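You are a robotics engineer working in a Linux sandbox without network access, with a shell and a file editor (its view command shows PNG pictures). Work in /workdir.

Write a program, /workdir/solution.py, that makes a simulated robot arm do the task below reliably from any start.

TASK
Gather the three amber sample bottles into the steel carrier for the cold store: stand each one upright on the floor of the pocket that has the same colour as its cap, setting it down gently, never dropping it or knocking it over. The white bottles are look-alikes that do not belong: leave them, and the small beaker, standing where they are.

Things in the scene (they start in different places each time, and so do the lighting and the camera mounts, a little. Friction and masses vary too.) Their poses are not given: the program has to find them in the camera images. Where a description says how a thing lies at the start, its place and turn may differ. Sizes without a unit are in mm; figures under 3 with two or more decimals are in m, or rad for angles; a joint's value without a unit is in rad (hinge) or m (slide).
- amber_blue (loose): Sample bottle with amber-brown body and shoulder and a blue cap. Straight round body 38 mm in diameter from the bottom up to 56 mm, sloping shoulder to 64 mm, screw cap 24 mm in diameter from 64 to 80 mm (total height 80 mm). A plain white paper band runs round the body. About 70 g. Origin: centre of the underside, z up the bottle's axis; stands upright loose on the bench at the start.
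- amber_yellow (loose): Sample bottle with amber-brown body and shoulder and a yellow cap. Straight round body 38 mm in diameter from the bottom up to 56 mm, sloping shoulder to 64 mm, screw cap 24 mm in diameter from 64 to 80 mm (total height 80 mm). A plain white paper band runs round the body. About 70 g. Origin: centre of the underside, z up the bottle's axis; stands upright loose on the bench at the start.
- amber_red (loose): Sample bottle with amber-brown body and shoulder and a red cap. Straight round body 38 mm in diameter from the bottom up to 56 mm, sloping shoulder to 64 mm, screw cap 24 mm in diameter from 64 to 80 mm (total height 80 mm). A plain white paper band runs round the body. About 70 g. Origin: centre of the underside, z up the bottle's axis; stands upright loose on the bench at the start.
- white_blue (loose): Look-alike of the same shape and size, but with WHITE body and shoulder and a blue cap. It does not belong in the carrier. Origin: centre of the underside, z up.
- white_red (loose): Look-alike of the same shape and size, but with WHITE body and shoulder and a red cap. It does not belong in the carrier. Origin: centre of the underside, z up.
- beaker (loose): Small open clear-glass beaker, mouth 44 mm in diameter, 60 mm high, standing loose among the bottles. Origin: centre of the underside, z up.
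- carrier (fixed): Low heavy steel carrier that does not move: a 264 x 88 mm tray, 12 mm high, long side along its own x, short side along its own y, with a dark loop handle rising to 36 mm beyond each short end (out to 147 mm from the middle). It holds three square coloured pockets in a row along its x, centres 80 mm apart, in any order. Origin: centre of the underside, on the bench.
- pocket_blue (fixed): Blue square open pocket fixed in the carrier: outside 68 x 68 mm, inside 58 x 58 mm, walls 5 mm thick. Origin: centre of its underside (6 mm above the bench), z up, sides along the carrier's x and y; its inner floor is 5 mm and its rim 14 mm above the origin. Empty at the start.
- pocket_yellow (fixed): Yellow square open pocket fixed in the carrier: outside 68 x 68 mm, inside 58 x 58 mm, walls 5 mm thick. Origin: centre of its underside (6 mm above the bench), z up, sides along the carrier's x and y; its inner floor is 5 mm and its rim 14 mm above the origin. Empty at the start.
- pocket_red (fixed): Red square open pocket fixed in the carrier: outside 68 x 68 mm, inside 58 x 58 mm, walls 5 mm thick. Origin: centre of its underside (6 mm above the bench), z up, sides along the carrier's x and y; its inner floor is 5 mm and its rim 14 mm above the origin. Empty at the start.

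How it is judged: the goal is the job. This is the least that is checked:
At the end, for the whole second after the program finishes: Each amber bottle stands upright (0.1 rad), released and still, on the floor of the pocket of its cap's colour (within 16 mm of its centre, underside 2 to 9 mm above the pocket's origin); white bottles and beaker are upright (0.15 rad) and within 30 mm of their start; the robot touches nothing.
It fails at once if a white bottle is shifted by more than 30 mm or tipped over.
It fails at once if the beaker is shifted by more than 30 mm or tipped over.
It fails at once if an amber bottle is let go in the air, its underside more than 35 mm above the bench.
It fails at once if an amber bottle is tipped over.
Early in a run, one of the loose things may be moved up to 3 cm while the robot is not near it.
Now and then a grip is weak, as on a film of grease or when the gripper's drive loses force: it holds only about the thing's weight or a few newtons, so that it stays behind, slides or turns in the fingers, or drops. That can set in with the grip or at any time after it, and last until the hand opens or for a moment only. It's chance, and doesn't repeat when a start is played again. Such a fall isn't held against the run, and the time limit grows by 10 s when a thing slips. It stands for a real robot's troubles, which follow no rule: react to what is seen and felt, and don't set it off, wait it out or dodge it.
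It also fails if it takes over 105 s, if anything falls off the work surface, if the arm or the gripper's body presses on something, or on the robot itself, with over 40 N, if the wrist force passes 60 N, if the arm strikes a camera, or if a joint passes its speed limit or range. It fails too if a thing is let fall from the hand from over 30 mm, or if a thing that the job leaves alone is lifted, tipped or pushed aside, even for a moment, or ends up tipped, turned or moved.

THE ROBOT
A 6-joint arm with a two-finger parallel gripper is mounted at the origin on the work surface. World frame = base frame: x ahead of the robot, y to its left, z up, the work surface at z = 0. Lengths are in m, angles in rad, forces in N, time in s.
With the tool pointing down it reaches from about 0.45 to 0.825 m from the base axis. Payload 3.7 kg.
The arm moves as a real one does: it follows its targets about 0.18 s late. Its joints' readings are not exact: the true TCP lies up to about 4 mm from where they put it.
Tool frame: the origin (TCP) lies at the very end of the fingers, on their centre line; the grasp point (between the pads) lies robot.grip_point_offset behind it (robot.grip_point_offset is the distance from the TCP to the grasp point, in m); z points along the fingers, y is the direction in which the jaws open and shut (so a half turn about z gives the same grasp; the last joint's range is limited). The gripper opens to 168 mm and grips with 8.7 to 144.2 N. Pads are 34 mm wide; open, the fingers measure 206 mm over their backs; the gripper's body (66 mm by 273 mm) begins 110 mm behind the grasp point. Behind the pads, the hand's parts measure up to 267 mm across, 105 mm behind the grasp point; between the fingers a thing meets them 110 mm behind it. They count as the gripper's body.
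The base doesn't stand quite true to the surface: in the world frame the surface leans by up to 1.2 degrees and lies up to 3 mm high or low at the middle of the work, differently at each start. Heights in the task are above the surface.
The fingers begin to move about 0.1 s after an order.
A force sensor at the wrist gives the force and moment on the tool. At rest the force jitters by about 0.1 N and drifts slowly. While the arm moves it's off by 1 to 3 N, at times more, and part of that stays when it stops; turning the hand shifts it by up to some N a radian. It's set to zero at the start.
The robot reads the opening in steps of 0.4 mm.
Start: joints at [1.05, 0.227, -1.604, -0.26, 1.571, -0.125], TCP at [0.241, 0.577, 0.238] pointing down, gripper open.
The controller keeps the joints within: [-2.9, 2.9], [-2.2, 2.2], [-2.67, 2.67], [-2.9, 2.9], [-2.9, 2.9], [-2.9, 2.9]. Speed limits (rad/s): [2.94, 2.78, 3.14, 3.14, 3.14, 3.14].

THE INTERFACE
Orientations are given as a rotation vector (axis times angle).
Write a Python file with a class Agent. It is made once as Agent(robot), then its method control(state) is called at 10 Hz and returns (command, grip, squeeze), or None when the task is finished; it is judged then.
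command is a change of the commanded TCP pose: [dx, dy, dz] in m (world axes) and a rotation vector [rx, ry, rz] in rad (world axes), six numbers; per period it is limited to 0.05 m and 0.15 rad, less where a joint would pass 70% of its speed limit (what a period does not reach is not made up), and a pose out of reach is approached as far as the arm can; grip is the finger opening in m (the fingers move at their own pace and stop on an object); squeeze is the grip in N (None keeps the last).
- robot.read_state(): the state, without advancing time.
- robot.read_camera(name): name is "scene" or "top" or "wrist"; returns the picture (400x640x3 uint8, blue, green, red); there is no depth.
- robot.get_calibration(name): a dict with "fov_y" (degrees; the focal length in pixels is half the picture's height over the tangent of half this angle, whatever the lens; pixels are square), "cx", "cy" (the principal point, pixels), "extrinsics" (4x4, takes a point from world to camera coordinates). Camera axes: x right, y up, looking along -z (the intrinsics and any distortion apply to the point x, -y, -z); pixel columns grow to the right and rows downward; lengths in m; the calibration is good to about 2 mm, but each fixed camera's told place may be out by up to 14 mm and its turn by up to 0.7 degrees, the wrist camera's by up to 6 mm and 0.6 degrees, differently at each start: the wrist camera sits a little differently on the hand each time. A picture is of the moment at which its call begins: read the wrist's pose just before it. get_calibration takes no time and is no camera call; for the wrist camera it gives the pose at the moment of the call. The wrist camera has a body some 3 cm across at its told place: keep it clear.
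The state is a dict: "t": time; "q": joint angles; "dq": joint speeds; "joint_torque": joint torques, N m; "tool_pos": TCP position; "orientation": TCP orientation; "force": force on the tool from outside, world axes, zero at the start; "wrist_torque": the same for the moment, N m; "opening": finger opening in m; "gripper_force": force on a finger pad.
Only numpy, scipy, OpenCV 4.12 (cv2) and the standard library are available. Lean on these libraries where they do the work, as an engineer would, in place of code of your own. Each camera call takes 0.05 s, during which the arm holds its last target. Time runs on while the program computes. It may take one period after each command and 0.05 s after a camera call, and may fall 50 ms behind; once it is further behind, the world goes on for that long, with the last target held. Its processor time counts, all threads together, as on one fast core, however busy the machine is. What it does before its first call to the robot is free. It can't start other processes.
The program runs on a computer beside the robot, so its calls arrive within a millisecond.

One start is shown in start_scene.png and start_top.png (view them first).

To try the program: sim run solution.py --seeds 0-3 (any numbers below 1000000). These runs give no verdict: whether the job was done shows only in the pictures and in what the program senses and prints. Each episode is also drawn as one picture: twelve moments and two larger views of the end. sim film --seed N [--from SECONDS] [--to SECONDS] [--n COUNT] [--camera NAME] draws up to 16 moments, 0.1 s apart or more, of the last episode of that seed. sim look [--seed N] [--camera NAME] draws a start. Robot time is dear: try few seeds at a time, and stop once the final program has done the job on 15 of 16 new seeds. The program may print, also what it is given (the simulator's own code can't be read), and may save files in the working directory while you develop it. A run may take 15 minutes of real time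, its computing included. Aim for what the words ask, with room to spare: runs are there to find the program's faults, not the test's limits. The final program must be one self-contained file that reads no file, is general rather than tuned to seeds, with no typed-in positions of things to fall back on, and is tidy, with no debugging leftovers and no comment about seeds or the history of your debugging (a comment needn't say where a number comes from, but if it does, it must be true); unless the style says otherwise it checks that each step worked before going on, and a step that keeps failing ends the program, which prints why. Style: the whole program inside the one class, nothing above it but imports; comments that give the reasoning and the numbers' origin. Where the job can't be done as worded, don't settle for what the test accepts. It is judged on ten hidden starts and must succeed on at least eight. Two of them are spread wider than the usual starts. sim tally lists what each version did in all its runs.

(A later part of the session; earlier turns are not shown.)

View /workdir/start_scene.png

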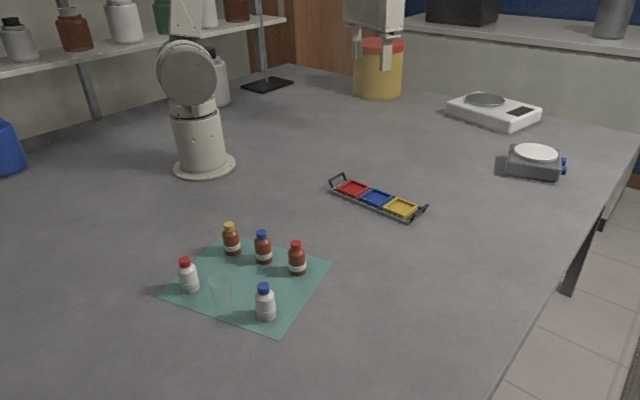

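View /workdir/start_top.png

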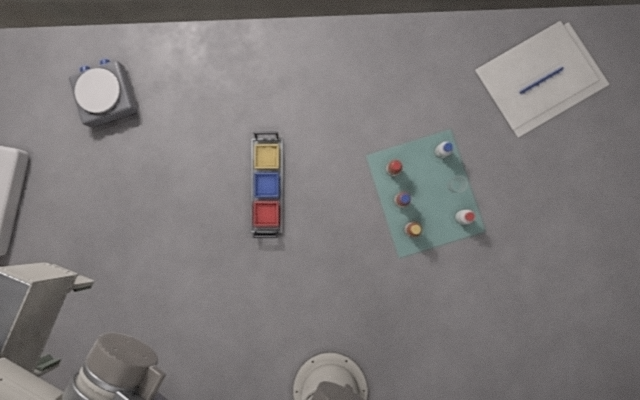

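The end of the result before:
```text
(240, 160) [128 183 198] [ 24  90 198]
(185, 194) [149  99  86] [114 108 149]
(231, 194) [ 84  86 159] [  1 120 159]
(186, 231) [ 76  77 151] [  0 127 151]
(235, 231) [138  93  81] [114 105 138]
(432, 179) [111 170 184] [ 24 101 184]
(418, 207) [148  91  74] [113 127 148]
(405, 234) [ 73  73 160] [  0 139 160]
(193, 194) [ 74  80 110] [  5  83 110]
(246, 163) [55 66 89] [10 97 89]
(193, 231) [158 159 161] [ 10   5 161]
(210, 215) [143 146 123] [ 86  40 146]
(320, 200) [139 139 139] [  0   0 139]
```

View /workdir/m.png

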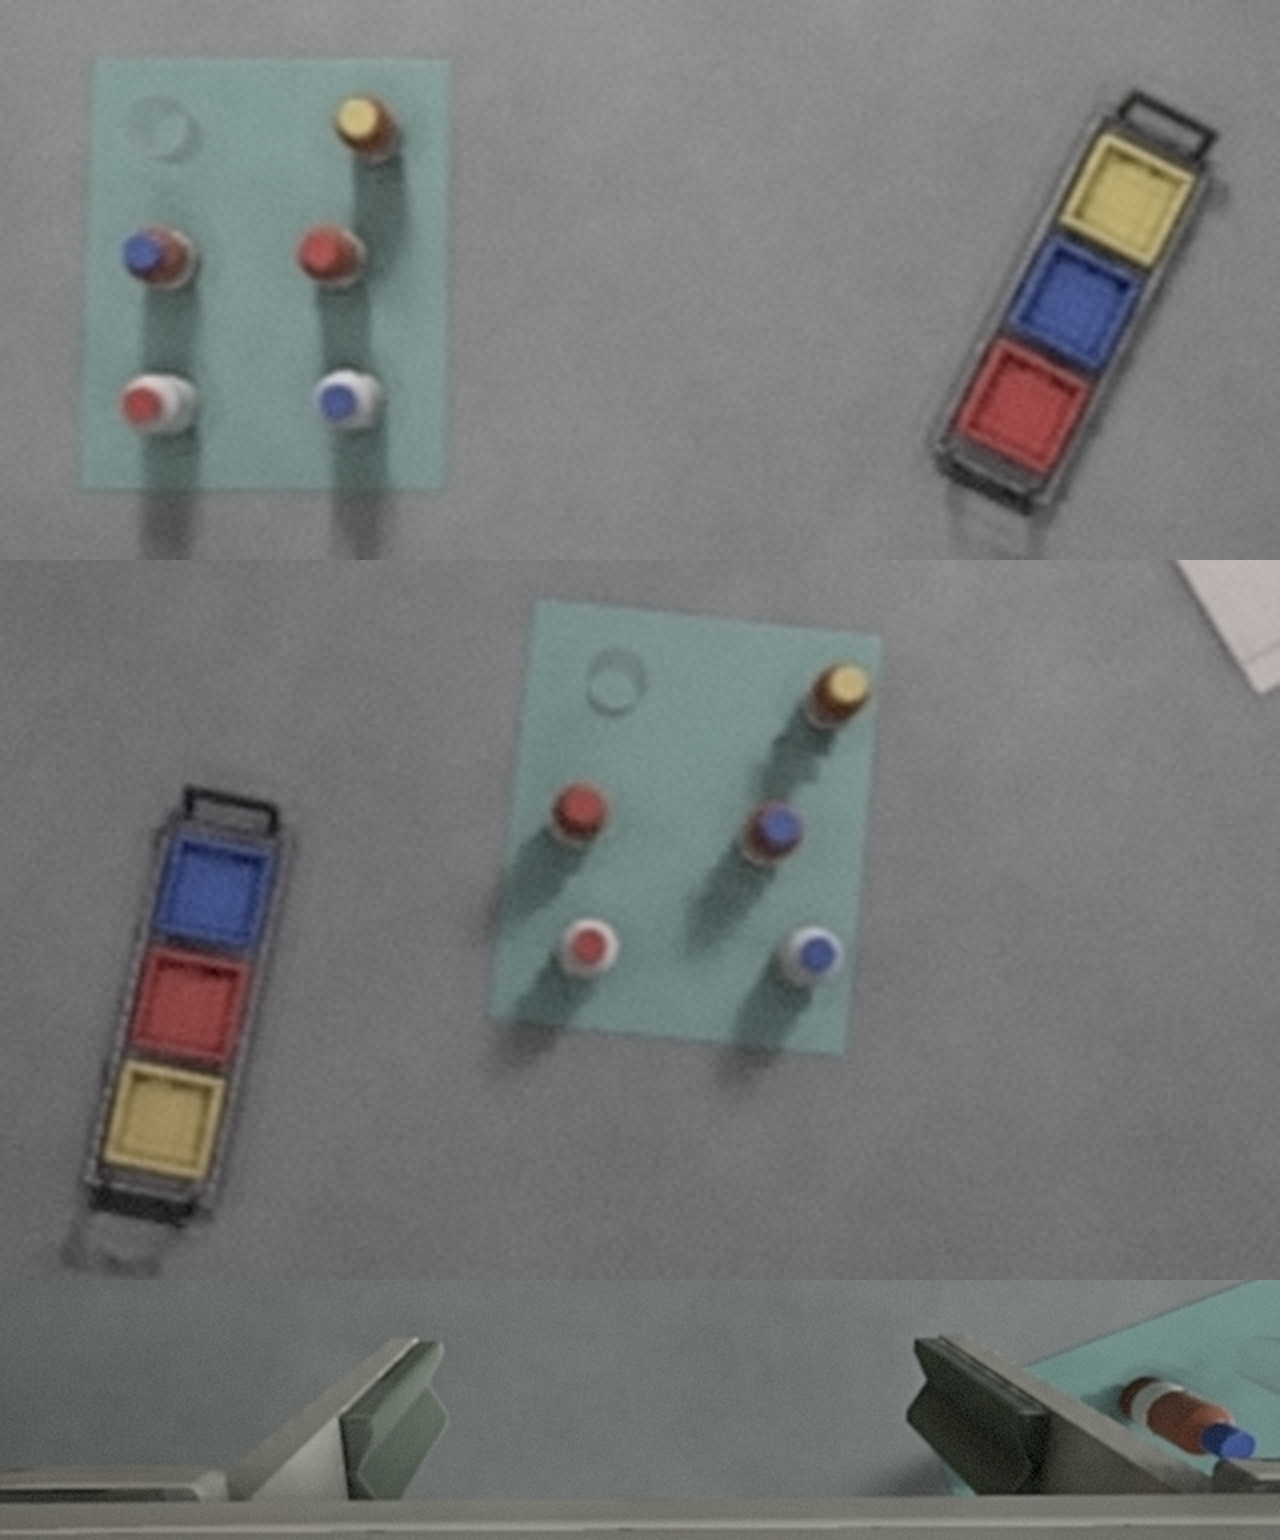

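```bash
cd /workdir; cat > dev/p1.py <<'E'
import numpy as np, cv2, pickle
from scipy.spatial.transform import Rotation as R
class Agent:
    def __init__(s, robot):
        s.r=robot; s.g=s.run(); s.log=[]; s.pics=[]; s.grip=0.168; s.sq=25
        np.set_printoptions(precision=4,suppress=True)
    def control(s,st):
        s.st=st; s.log.append(st)
        c=next(s.g,None)
        if c is None:
            pickle.dump((s.log,s.pics),open('/workdir/dev/p1.pkl','wb')); return None
        return c,s.grip,s.sq
    def snap(s,n,tag=''):
        st=s.r.read_state(); c=s.r.get_calibration(n); im=s.r.read_camera(n)
        s.pics.append((n,tag,st,c,im)); return c,im
    def wait(s,n):
        for _ in range(n): yield np.zeros(6)
    def move(s,p,yaw,v=0.3):
        p=np.array(p); Rt=R.from_euler('z',yaw)*R.from_euler('x',np.pi)
        d=np.r_[p-s.p,(Rt*s.R.inv()).as_rotvec()]
        n=int(max(np.linalg.norm(d[:3])/v,np.linalg.norm(d[3:])/0.9)*15)+2
        u=(1-np.cos(np.linspace(0,np.pi,n+1)))/2
        for k in np.diff(u): yield d*k
        s.p=p;s.R=Rt
        yield from s.wait(6)
        print('at',s.st['t'],s.st['tool_pos']-p,(R.from_rotvec(s.st['orientation'])*Rt.inv()).as_rotvec(),s.st['q'],s.st['force'])
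    def bp(s,c,uv,z):
        T=np.linalg.inv(c['extrinsics']); f=200/np.tan(np.radians(c['fov_y'])/2)
        d=T[:3,:3]@[(uv[0]-c['cx'])/f,-(uv[1]-c['cy'])/f,-1]
        return T[:3,3]+d*(z-T[2,3])/d[2]
    def run(s):
        s.p=s.st['tool_pos'].copy(); s.R=R.from_rotvec(s.st['orientation'])
        c,im=s.snap('top'); s.snap('scene'); s.snap('wrist')
        m=s.bp(c,(215,197),0.0); k=s.bp(c,(418,207),0.02); y=s.bp(c,(240,160),0.08)
        print(m,k,y)
        s.grip=0.07
        for yaw in (1.2,0.4,-0.6):
            yield from s.move([m[0],m[1],0.22],yaw); s.snap('wrist')
        s.snap('scene'); s.snap('top')
        yield from s.move([y[0],y[1],0.12],0.0); c,im=s.snap('wrist')
        h=cv2.cvtColor(im,cv2.COLOR_BGR2HSV); mk=cv2.inRange(h,(20,80,110),(35,255,255))
        n,l,st,ce=cv2.connectedComponentsWithStats(mk); i=1+np.argmax(st[1:,4]); y=s.bp(c,ce[i],0.076); print(y)
        yield from s.move([y[0],y[1],0.12],0.0); s.snap('wrist')
        yield from s.move([y[0],y[1],0.02],0.0,0.12); s.snap('wrist'); s.snap('scene')
        s.grip=0.0
        yield from s.wait(12); s.snap('wrist')
        yield from s.move([y[0],y[1],0.045],0.0,0.1); s.snap('wrist')
        yield from s.move([y[0],y[1],0.13],0.0,0.2); s.snap('wrist'); s.snap('scene')
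        yield from s.move([k[0],k[1],0.13],-0.4); s.snap('wrist'); s.snap('scene')
        yield from s.move([k[0],k[1],0.05],-0.4,0.15); s.snap('wrist'); s.snap('scene')
        yield from s.wait(3)
        f0=s.st['force'][2]
        for i in range(40):
            yield np.array([0,0,-0.001,0,0,0]); s.p[2]-=0.001
            print(round(s.st['t'],2),s.p[2],s.st['tool_pos'][2],s.st['force'],s.st['opening'])
            if s.st['force'][2]-f0>3: break
        for i in range(5):
            yield np.zeros(6); print(s.st['tool_pos'][2],s.st['force'])
        s.snap('wrist')
        s.grip=0.06; yield from s.wait(8)
        yield from s.move([k[0],k[1],0.2],-0.4,0.15); s.snap('wrist')
E
sim run dev/p1.py --seeds 0; python3 -c "
import pickle,cv2,numpy as np
L,P=pickle.load(open('dev/p1.pkl','rb'))
I=[p[4] for p in P[3:]]
while len(I)%3: I.append(I[0]*0)
cv2.imwrite('m.png',np.vstack([np.hstack(I[k:k+3]) for k in range(0,len(I),3)]))"
```

View /workdir/m.png

```text
seed 0: ran (29.6 s)
  peaks (forces smoothed over 0.04 s; joint_speed as a share of its limit): {'wrist_N': 17.49, 'joint_speed': 0.3}
  printed:
    [0.5487 0.2763 0.    ] [ 0.5117 -0.2835  0.02  ] [0.638 0.192 0.08 ]
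    at 3.05 [0.0001 0.0007 0.0006] [ 0.0013 -0.0007  0.0005] [ 0.3398  0.2113 -1.6812 -0.3227  1.5717 -0.8607] [ 0.1376  0.1448 -0.2815]
    at 5.2 [0.0003 0.0002 0.0006] [ 0.0004 -0.001  -0.0003] [ 0.3393  0.2115 -1.6811 -0.3229  1.5708 -0.0603] [ 0.9493 -0.9684 -0.4184]
    at 7.65 [0.0002 0.0004 0.0005] [-0.0008 -0.001   0.    ] [ 0.3403  0.212  -1.6803 -0.3221  1.5697  0.9402] [ 1.9534 -3.1953 -0.2921]
    at 9.6 [0.0003 0.0006 0.0011] [-0.0003 -0.0021  0.0002] [ 0.1761  0.4809 -1.6468 -0.5589  1.5701  0.1758] [ 1.8912 -1.8861  0.1185]
    [0.6229 0.1904 0.076 ]
    at 10.45 [0.0004 0.0003 0.0008] [-0.0001 -0.0017  0.    ] [ 0.1771  0.444  -1.7048 -0.5795  1.5704  0.1771] [ 1.8464 -1.5517 -0.2952]
    at 12.5 [0.0003 0.0004 0.0008] [-0.     -0.0016  0.    ] [ 0.1772  0.6421 -1.774  -0.8469  1.5705  0.1772] [ 1.9293 -1.5342  0.008 ]
    at 14.95 [0.0001 0.0004 0.0002] [-0.0002 -0.0007  0.    ] [ 0.1772  0.5876 -1.7656 -0.783   1.5705  0.1772] [ 1.7739 -1.7922 -1.4394]
    at 16.4 [-0.      0.0004 -0.0002] [-0.0003 -0.      0.    ] [ 0.1772  0.429  -1.6934 -0.5516  1.5705  0.1772] [ 1.3278 -1.7617 -1.0981]
    at 19.7 [0.0003 0.0006 0.0006] [-0.0008 -0.0011  0.0005] [-0.6384  0.2549 -1.9376 -0.623   1.5708 -0.2389] [ 1.903  -2.4049 -1.1875]
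    at 21.4 [0.0003 0.0003 0.0009] [-0.001  -0.0015 -0.    ] [-0.6389  0.4315 -2.0125 -0.8751  1.5709 -0.2389] [ 1.778  -2.2187 -0.6599]
    21.9 0.049 0.05053663258553999 [ 1.7554 -2.2148 -0.8244] 0.037399999999999996
    22.0 0.048 0.05016345661583947 [ 1.5166 -2.189  -0.5077] 0.037399999999999996
    22.1 0.047 0.049182633666982806 [ 1.6362 -2.6899 -0.4299] 0.037399999999999996
    22.2 0.046 0.04806280462962628 [ 1.773  -2.4822 -1.2769] 0.037399999999999996
    22.3 0.045 0.04705024326774386 [ 1.8428 -2.2201 -0.984 ] 0.037399999999999996
    22.4 0.044 0.0461082601300431 [ 1.6266 -2.1771 -0.8463] 0.037399999999999996
    22.5 0.043 0.04515769649867211 [ 1.7412 -2.4782 -0.772 ] 0.037399999999999996
    22.6 0.041999999999999996 0.04416925493086933 [ 1.3629 -2.5566 -0.7176] 0.037399999999999996
    22.7 0.040999999999999995 0.04317704623960961 [ 1.8486 -2.59   -1.0874] 0.037399999999999996
    22.8 0.039999999999999994 0.04218076202224026 [ 1.9337 -2.2505 -1.1019] 0.037399999999999996
    22.9 0.03899999999999999 0.041184290075652906 [ 1.8407 -2.146  -0.7507] 0.037399999999999996
    23.0 0.03799999999999999 0.040186127605520545 [ 1.4907 -2.9965 -0.5847] 0.037399999999999996
    23.1 0.03699999999999999 0.03918731350495486 [ 1.607  -2.7161 -0.6412] 0.037399999999999996
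    23.2 0.03599999999999999 0.03819104581401683 [ 1.0101 -2.3644 -0.8997] 0.037399999999999996
    23.3 0.03499999999999999 0.037187144699821345 [ 1.6343 -2.373  -0.6296] 0.037399999999999996
    23.4 0.03399999999999999 0.036187305685608566 [ 1.7089 -2.5828 -0.7793] 0.037399999999999996
    23.5 0.03299999999999999 0.03518660486922809 [ 1.6839 -2.1492 -0.9955] 0.037399999999999996
    23.6 0.03199999999999999 0.03418938156024088 [ 2.1925 -2.8648 -0.9295] 0.037399999999999996
    23.7 0.030999999999999986 0.03318923039207191 [ 1.161  -2.9239 -0.4789] 0.037399999999999996
    23.8 0.029999999999999985 0.0321896752638329 [ 1.9687 -2.6327 -0.9977] 0.037399999999999996
    23.9 0.028999999999999984 0.031188753890371925 [ 1.8956 -2.5521 -1.1306] 0.037399999999999996
    24.0 0.027999999999999983 0.03018692973733586 [ 1.4424 -2.7888 -1.2222] 0.037399999999999996
    24.1 0.026999999999999982 0.029188617484070777 [ 1.9704 -2.5662 -1.2303] 0.037399999999999996
    24.2 0.02599999999999998 0.028188151702062462 [ 2.0322 -2.8096 -0.7985] 0.037399999999999996
    24.3 0.02499999999999998 0.027187899255460515 [ 2.0871 -2.9182 -0.9834] 0.037399999999999996
    24.4 0.02399999999999998 0.026337254107208868 [ 0.1034 -2.1819  7.4007] 0.037399999999999996
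    0.026268640677763133 [-1.3357 -1.2521 14.6057]
    0.026250289616720567 [-1.396  -0.3126 16.8969]
    0.026247954827977017 [-1.7155 -0.3091 16.478 ]
    0.026251892129435683 [-1.4494 -0.1507 16.5942]
    0.026245721953245035 [-2.0499 -0.0334 17.0955]
    at 28.25 [0.0002 0.0004 0.0003] [-0.0004 -0.0008 -0.    ] [-0.6389  0.1478 -1.8235 -0.4015  1.571  -0.2389] [ 1.478  -2.6973 -0.4614]
seed 0 drawn, picture: /workdir/pics/film_2_0.png
1 run
```

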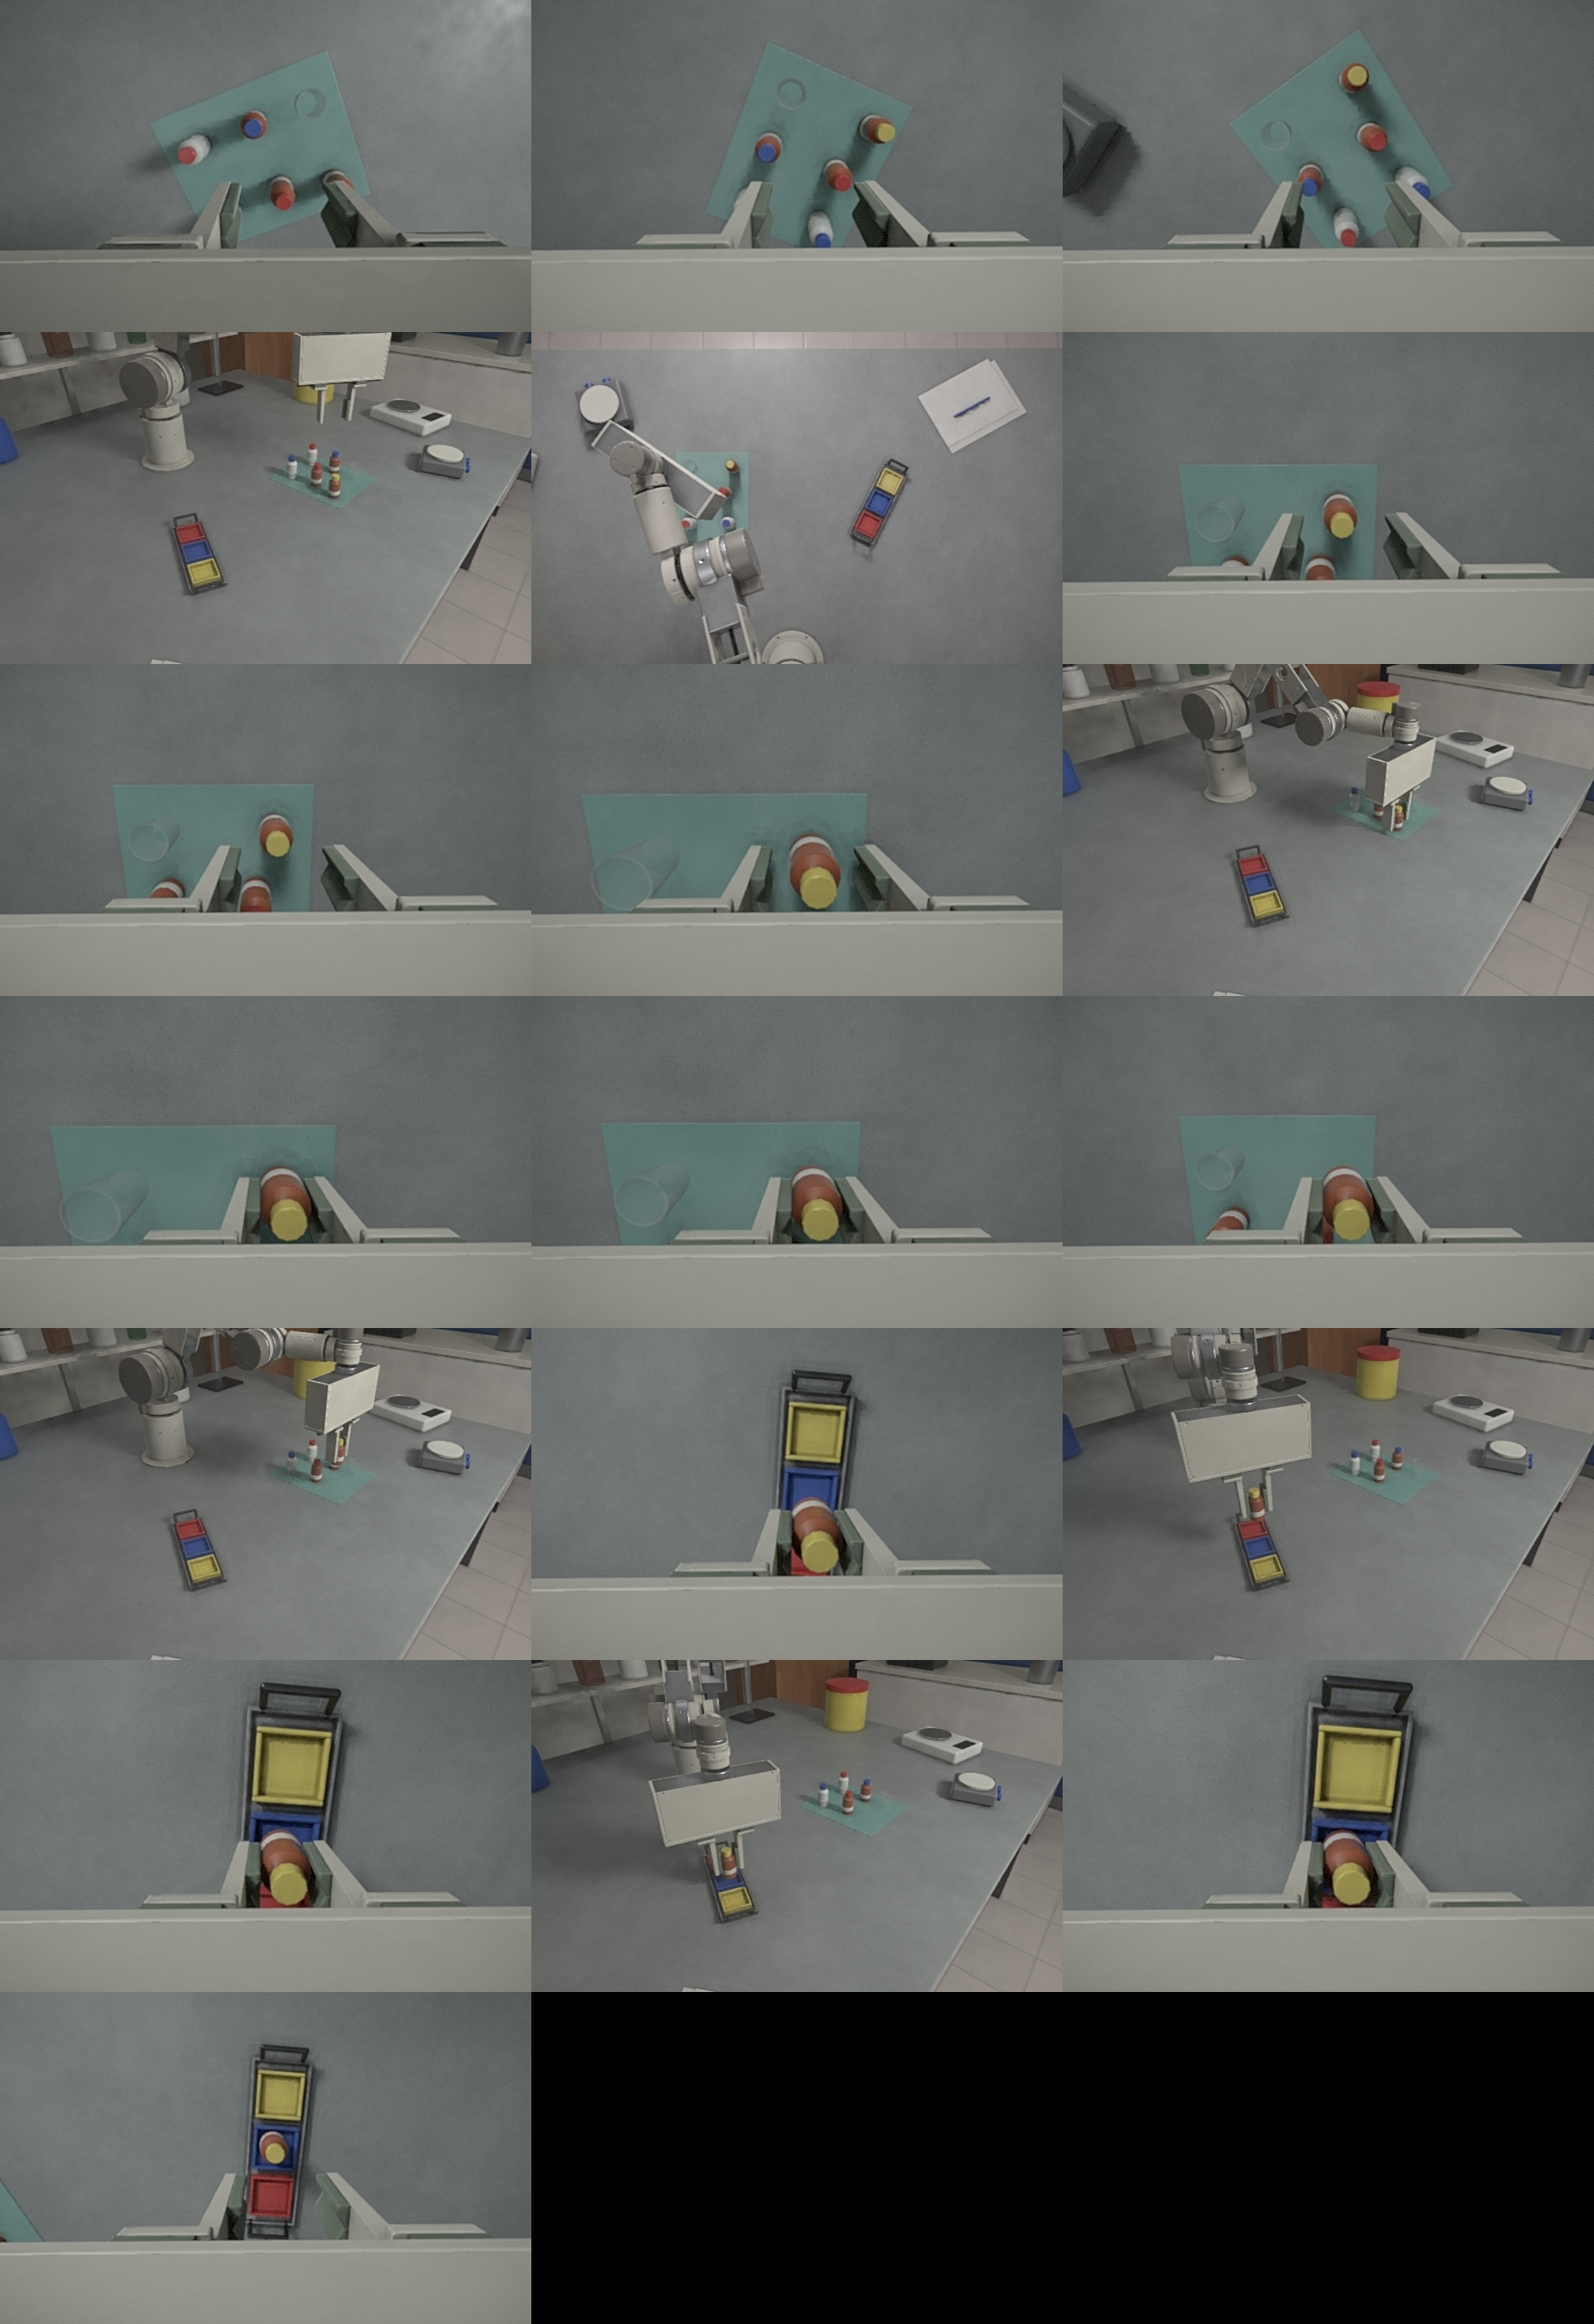

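```bash
cd /workdir; cat > dev/a1.py <<'E'
import pickle,cv2,numpy as np
L,P=pickle.load(open('dev/p1.pkl','rb'))
def K(c):
    f=200/np.tan(np.radians(c['fov_y'])/2); return np.array([[f,0,c['cx']],[0,f,c['cy']],[0,0,1]])@np.diag([1,-1,-1])@c['extrinsics'][:3]
rows=[]
for i,(x,y) in ((4,(200,100)),(0,(130,120)),(15,(230,60))):
    im=P[i][4][y:y+200,x:x+240]; h=cv2.cvtColor(cv2.GaussianBlur(im,(0,0),0.7),cv2.COLOR_BGR2HSV_FULL)
    hh=((h[...,0].astype(int)+15)%256*4).clip(0,255).astype(np.uint8)
    rows.append(cv2.resize(np.hstack([im,cv2.applyColorMap(hh,cv2.COLORMAP_JET),cv2.cvtColor(h[...,1],cv2.COLOR_GRAY2BGR)]),None,fx=2.4,fy=2.4,interpolation=cv2.INTER_NEAREST))
cv2.imwrite('m.png',np.vstack(rows))
out=[]
for i in (0,3,4,5,9):
    c,im=P[i][3:]
    A=np.array([[.001,0,.35],[0,.001,.07],[0,0,.06],[0,0,1]])
    r=cv2.warpPerspective(im,K(c)@A,(400,400),flags=cv2.WARP_INVERSE_MAP|cv2.INTER_LINEAR)
    g=cv2.GaussianBlur(r.astype(np.float32),(0,0),1.2)
    gx=cv2.Sobel(g,-1,1,0)/8; gy=cv2.Sobel(g,-1,0,1)/8
    xx=(gx*gx).sum(2);yy=(gy*gy).sum(2);xy=(gx*gy).sum(2); n=xx+yy+1.0
    Y,X=np.mgrid[-26:27,-26:27]; w=np.exp(-((np.hypot(X,Y)-21.5)/1.5)**2/2); w/=w.sum(); th=2*np.arctan2(Y,X)
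    s=cv2.filter2D((xx-yy)/n,-1,w*np.cos(th))+cv2.filter2D(2*xy/n,-1,w*np.sin(th))
    out.append(np.vstack([r,cv2.applyColorMap((s*500).clip(0,255).astype(np.uint8),cv2.COLORMAP_JET)]))
cv2.imwrite('m2.png',np.hstack(out))
E
python3 dev/a1.py
```

View /workdir/m.png

View /workdir/m2.png

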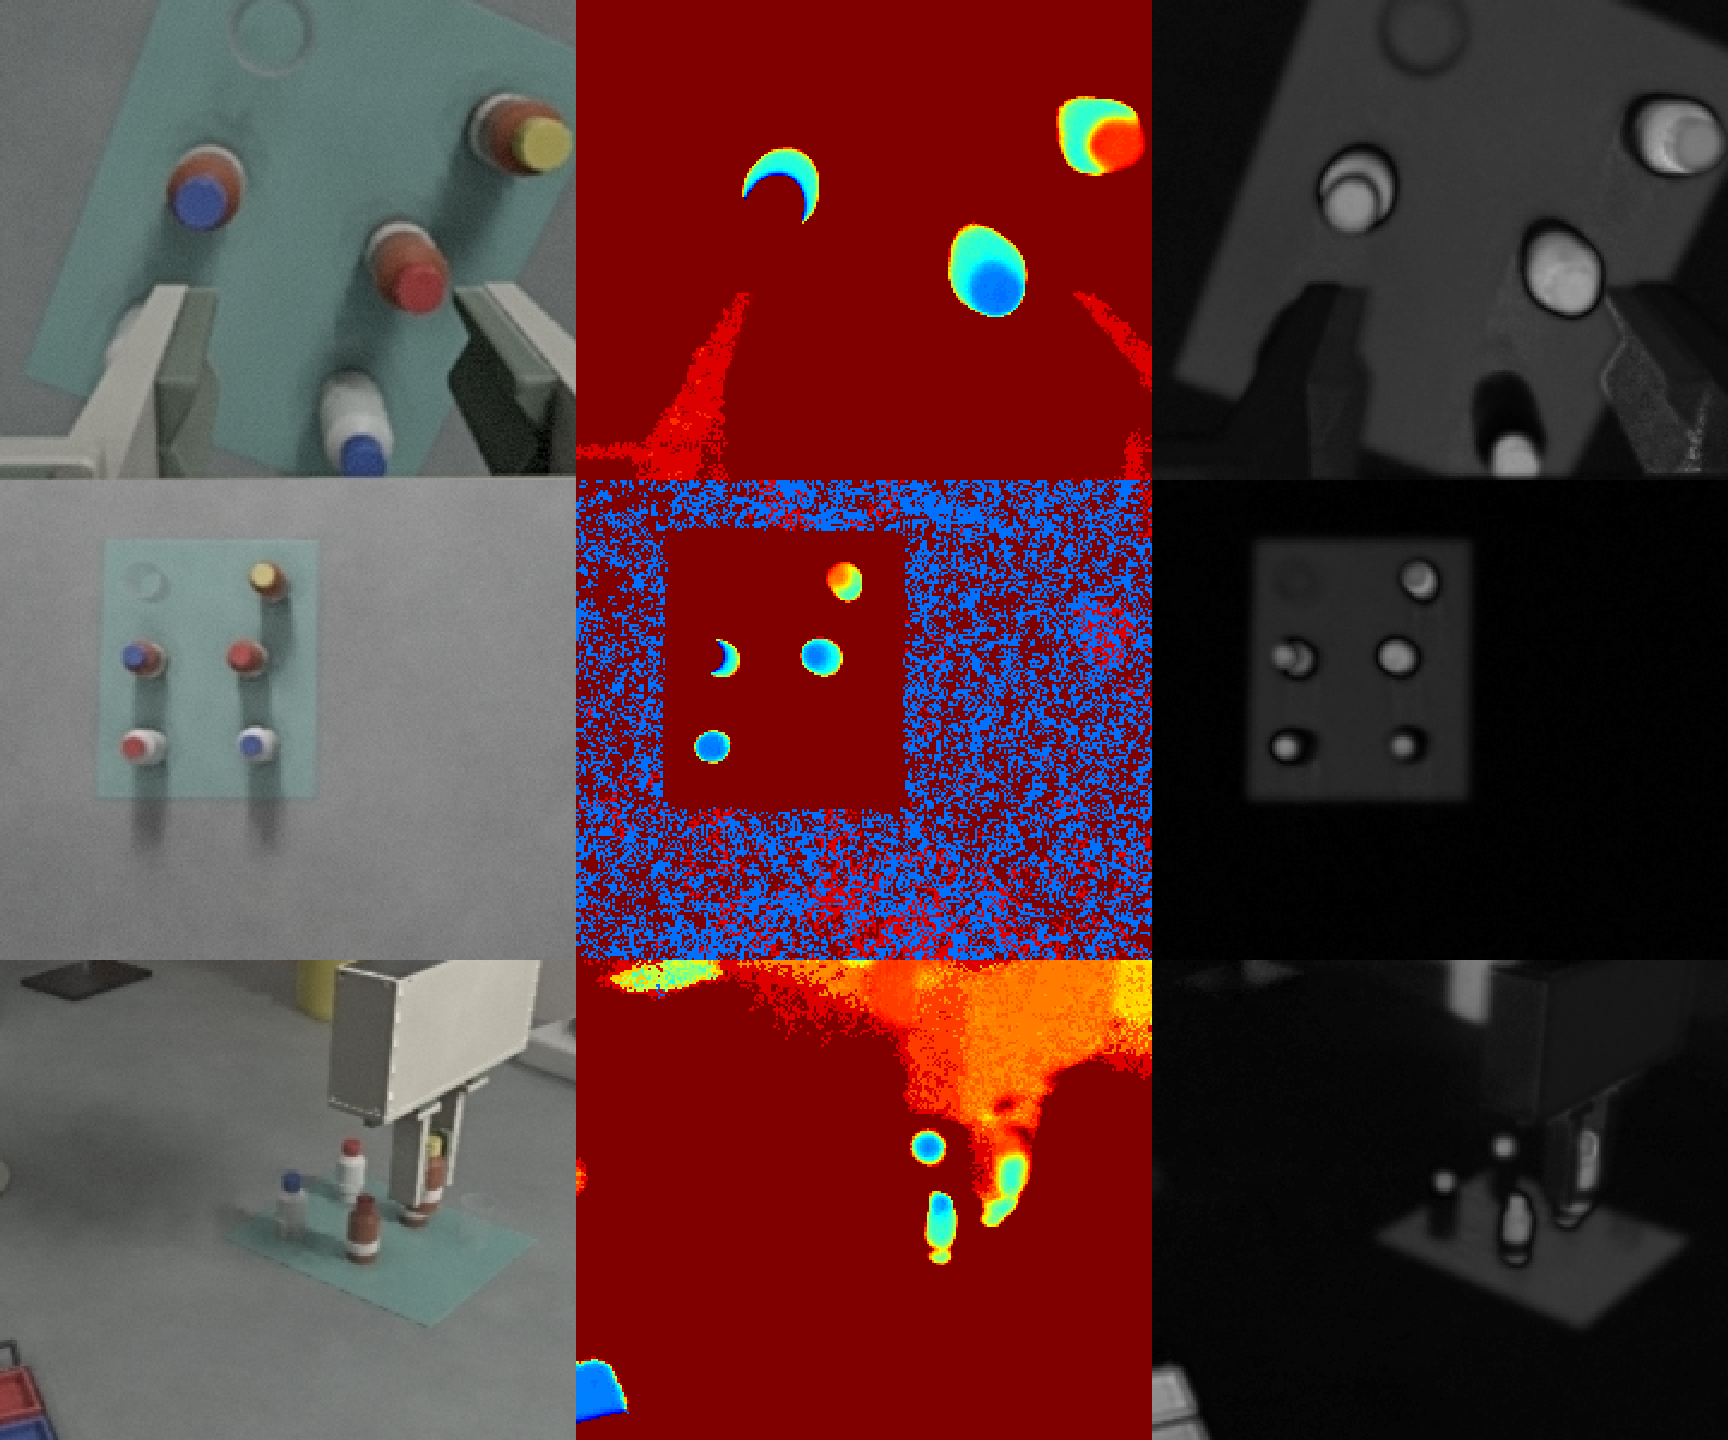

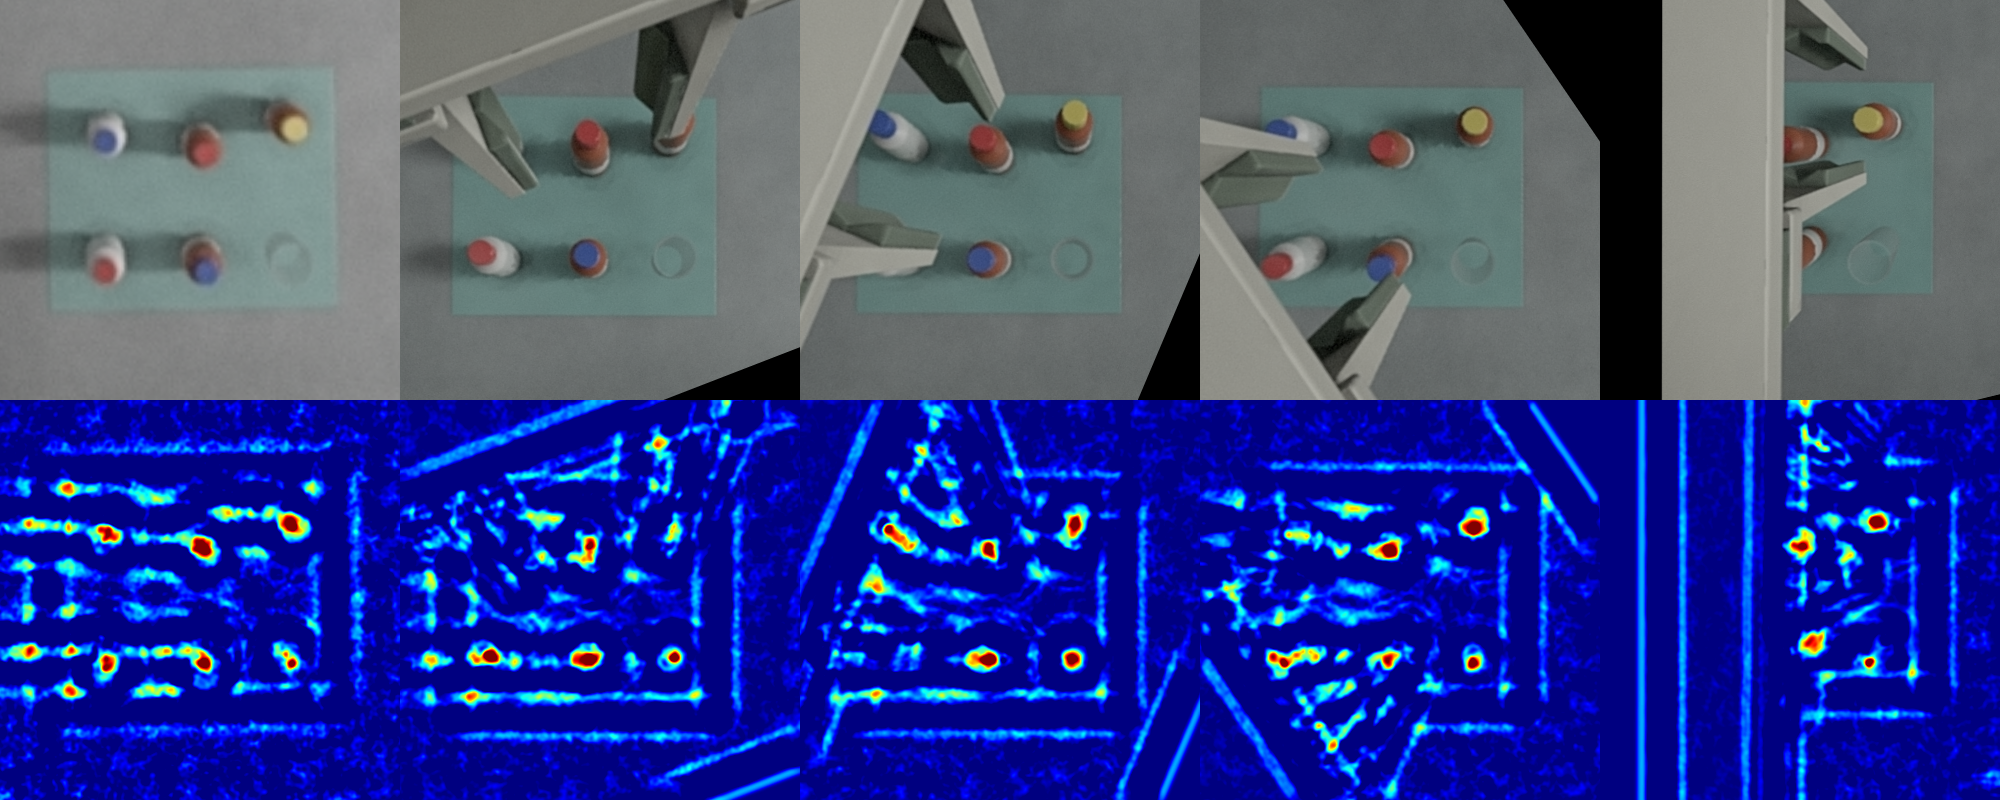

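```bash
cd /workdir; for s in $(seq 6 25); do sim look --seed $s --camera top >/dev/null; done; cat > dev/a2.py <<'E'
import pickle,cv2,numpy as np
I=[cv2.imread(f'pics/look_{i}.png') for i in range(9,29)]
cv2.imwrite('m.png',np.vstack([np.hstack([i[60:340,100:560] for i in I[k:k+4]]) for k in range(0,20,4)]))
for im in I:
    h=cv2.cvtColor(cv2.GaussianBlur(im,(0,0),1).astype(np.float32)/255,cv2.COLOR_BGR2HSV)[60:340,100:560]; H=(h[...,0]+30)%360-30
    o=[]
    for lo,hi in((-20,8),(8,28),(35,75),(200,260)):
        m=(H>lo)&(H<hi)&(h[...,1]>.3); o.append('%.0f/%.2f/%.2f'%(np.median(H[m]),np.median(h[...,1][m]),np.median(h[...,2][m])))
    print(o,np.median(im.reshape(-1,3),0))
L,P=pickle.load(open('dev/p1.pkl','rb'))
cv2.imwrite('m2.png',np.vstack([cv2.resize(np.hstack([P[i][4][190:310,250:440] for i in r]),None,fx=4,fy=4,interpolation=cv2.INTER_CUBIC) for r in ((10,12),(16,21))]))
for s in L:
    if 12.4<s['t']<14.2: print(round(s['t'],2),s['opening'],s['gripper_force'],s['force'].round(1))
E
python3 dev/a2.py
```

View /workdir/m.png

View /workdir/m2.png

```text
['0/0.47/0.46', '12/0.35/0.34', '45/0.39/0.55', '229/0.43/0.40'] [105. 106. 107.]
['0/0.51/0.56', '14/0.42/0.32', '45/0.38/0.68', '228/0.50/0.52'] [124. 121. 123.]
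['0/0.53/0.48', '16/0.40/0.28', '49/0.40/0.58', '227/0.49/0.40'] [106. 105. 104.]
['1/0.50/0.50', '17/0.39/0.38', '39/0.42/0.63', '228/0.46/0.47'] [117. 119. 122.]
['0/0.48/0.45', '11/0.35/0.36', '52/0.38/0.60', '227/0.48/0.44'] [107. 105. 106.]
['1/0.50/0.49', '13/0.37/0.37', '52/0.38/0.65', '226/0.50/0.53'] [124. 127. 126.]
['0/0.47/0.47', '11/0.39/0.32', '49/0.37/0.60', '227/0.46/0.45'] [121. 122. 121.]
['1/0.48/0.50', '14/0.34/0.37', '44/0.38/0.58', '226/0.43/0.46'] [113. 113. 112.]
['0/0.52/0.49', '14/0.41/0.29', '42/0.41/0.58', '226/0.48/0.46'] [105. 106. 108.]
['1/0.39/0.63', '10/0.35/0.52', '50/0.35/0.71', '228/0.44/0.61'] [121. 124. 124.]
['0/0.49/0.52', '16/0.36/0.33', '49/0.38/0.66', '227/0.49/0.48'] [121. 123. 121.]
['0/0.47/0.52', '19/0.39/0.32', '43/0.39/0.61', '228/0.44/0.45'] [119. 118. 119.]
['0/0.49/0.53', '13/0.38/0.32', '49/0.37/0.67', '224/0.55/0.52'] [114. 115. 115.]
['0/0.45/0.48', '18/0.37/0.40', '38/0.40/0.61', '229/0.41/0.46'] [106. 106. 106.]
['0/0.52/0.49', '17/0.34/0.36', '44/0.40/0.62', '227/0.50/0.46'] [110. 107. 110.]
['1/0.47/0.46', '14/0.37/0.32', '40/0.41/0.59', '227/0.42/0.44'] [108. 109. 110.]
['0/0.49/0.58', '19/0.38/0.38', '43/0.39/0.74', '227/0.48/0.60'] [127. 123. 126.]
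['0/0.50/0.50', '11/0.36/0.36', '44/0.40/0.67', '226/0.51/0.52'] [118. 119. 119.]
['0/0.47/0.54', '16/0.34/0.42', '44/0.38/0.66', '228/0.43/0.50'] [112. 110. 113.]
['-1/0.45/0.62', '21/0.34/0.53', '39/0.38/0.69', '229/0.40/0.55'] [124. 123. 123.]
12.5 0.069938 0.0 [ 1.9 -1.5  0. ]
12.7 0.069938 0.0 [ 2.  -1.5 -0.1]
12.8 0.060214 0.0 [ 1.9 -1.4  0. ]
12.9 0.045627999999999995 0.0 [ 2.  -1.4  0. ]
13.0 0.037399999999999996 24.956200271844864 [ 2.1 -1.8 -0.2]
13.1 0.037399999999999996 24.955875501036644 [ 2.  -1.7  0. ]
13.2 0.037399999999999996 24.95559386909008 [ 2.1 -1.6  0.3]
13.3 0.037399999999999996 24.955784752964973 [ 2.  -1.9 -0.1]
13.4 0.037399999999999996 24.956346452236176 [ 1.9 -1.7  0.2]
13.5 0.037399999999999996 24.956003352999687 [ 2.  -1.8  0.2]
13.6 0.037399999999999996 24.95611511170864 [ 1.9 -1.8  0.2]
13.7 0.037399999999999996 24.955921322107315 [ 2.1 -1.7  0.2]
13.8 0.037399999999999996 24.956244751811028 [ 1.9 -1.8  0.2]
13.95 0.037399999999999996 24.95597630739212 [ 1.9 -1.6  0.2]
14.05 0.037399999999999996 24.95385266840458 [ 1.8 -1.2 -1.8]
14.15 0.037399999999999996 24.954497069120407 [ 1.4 -0.8 -2.2]
```

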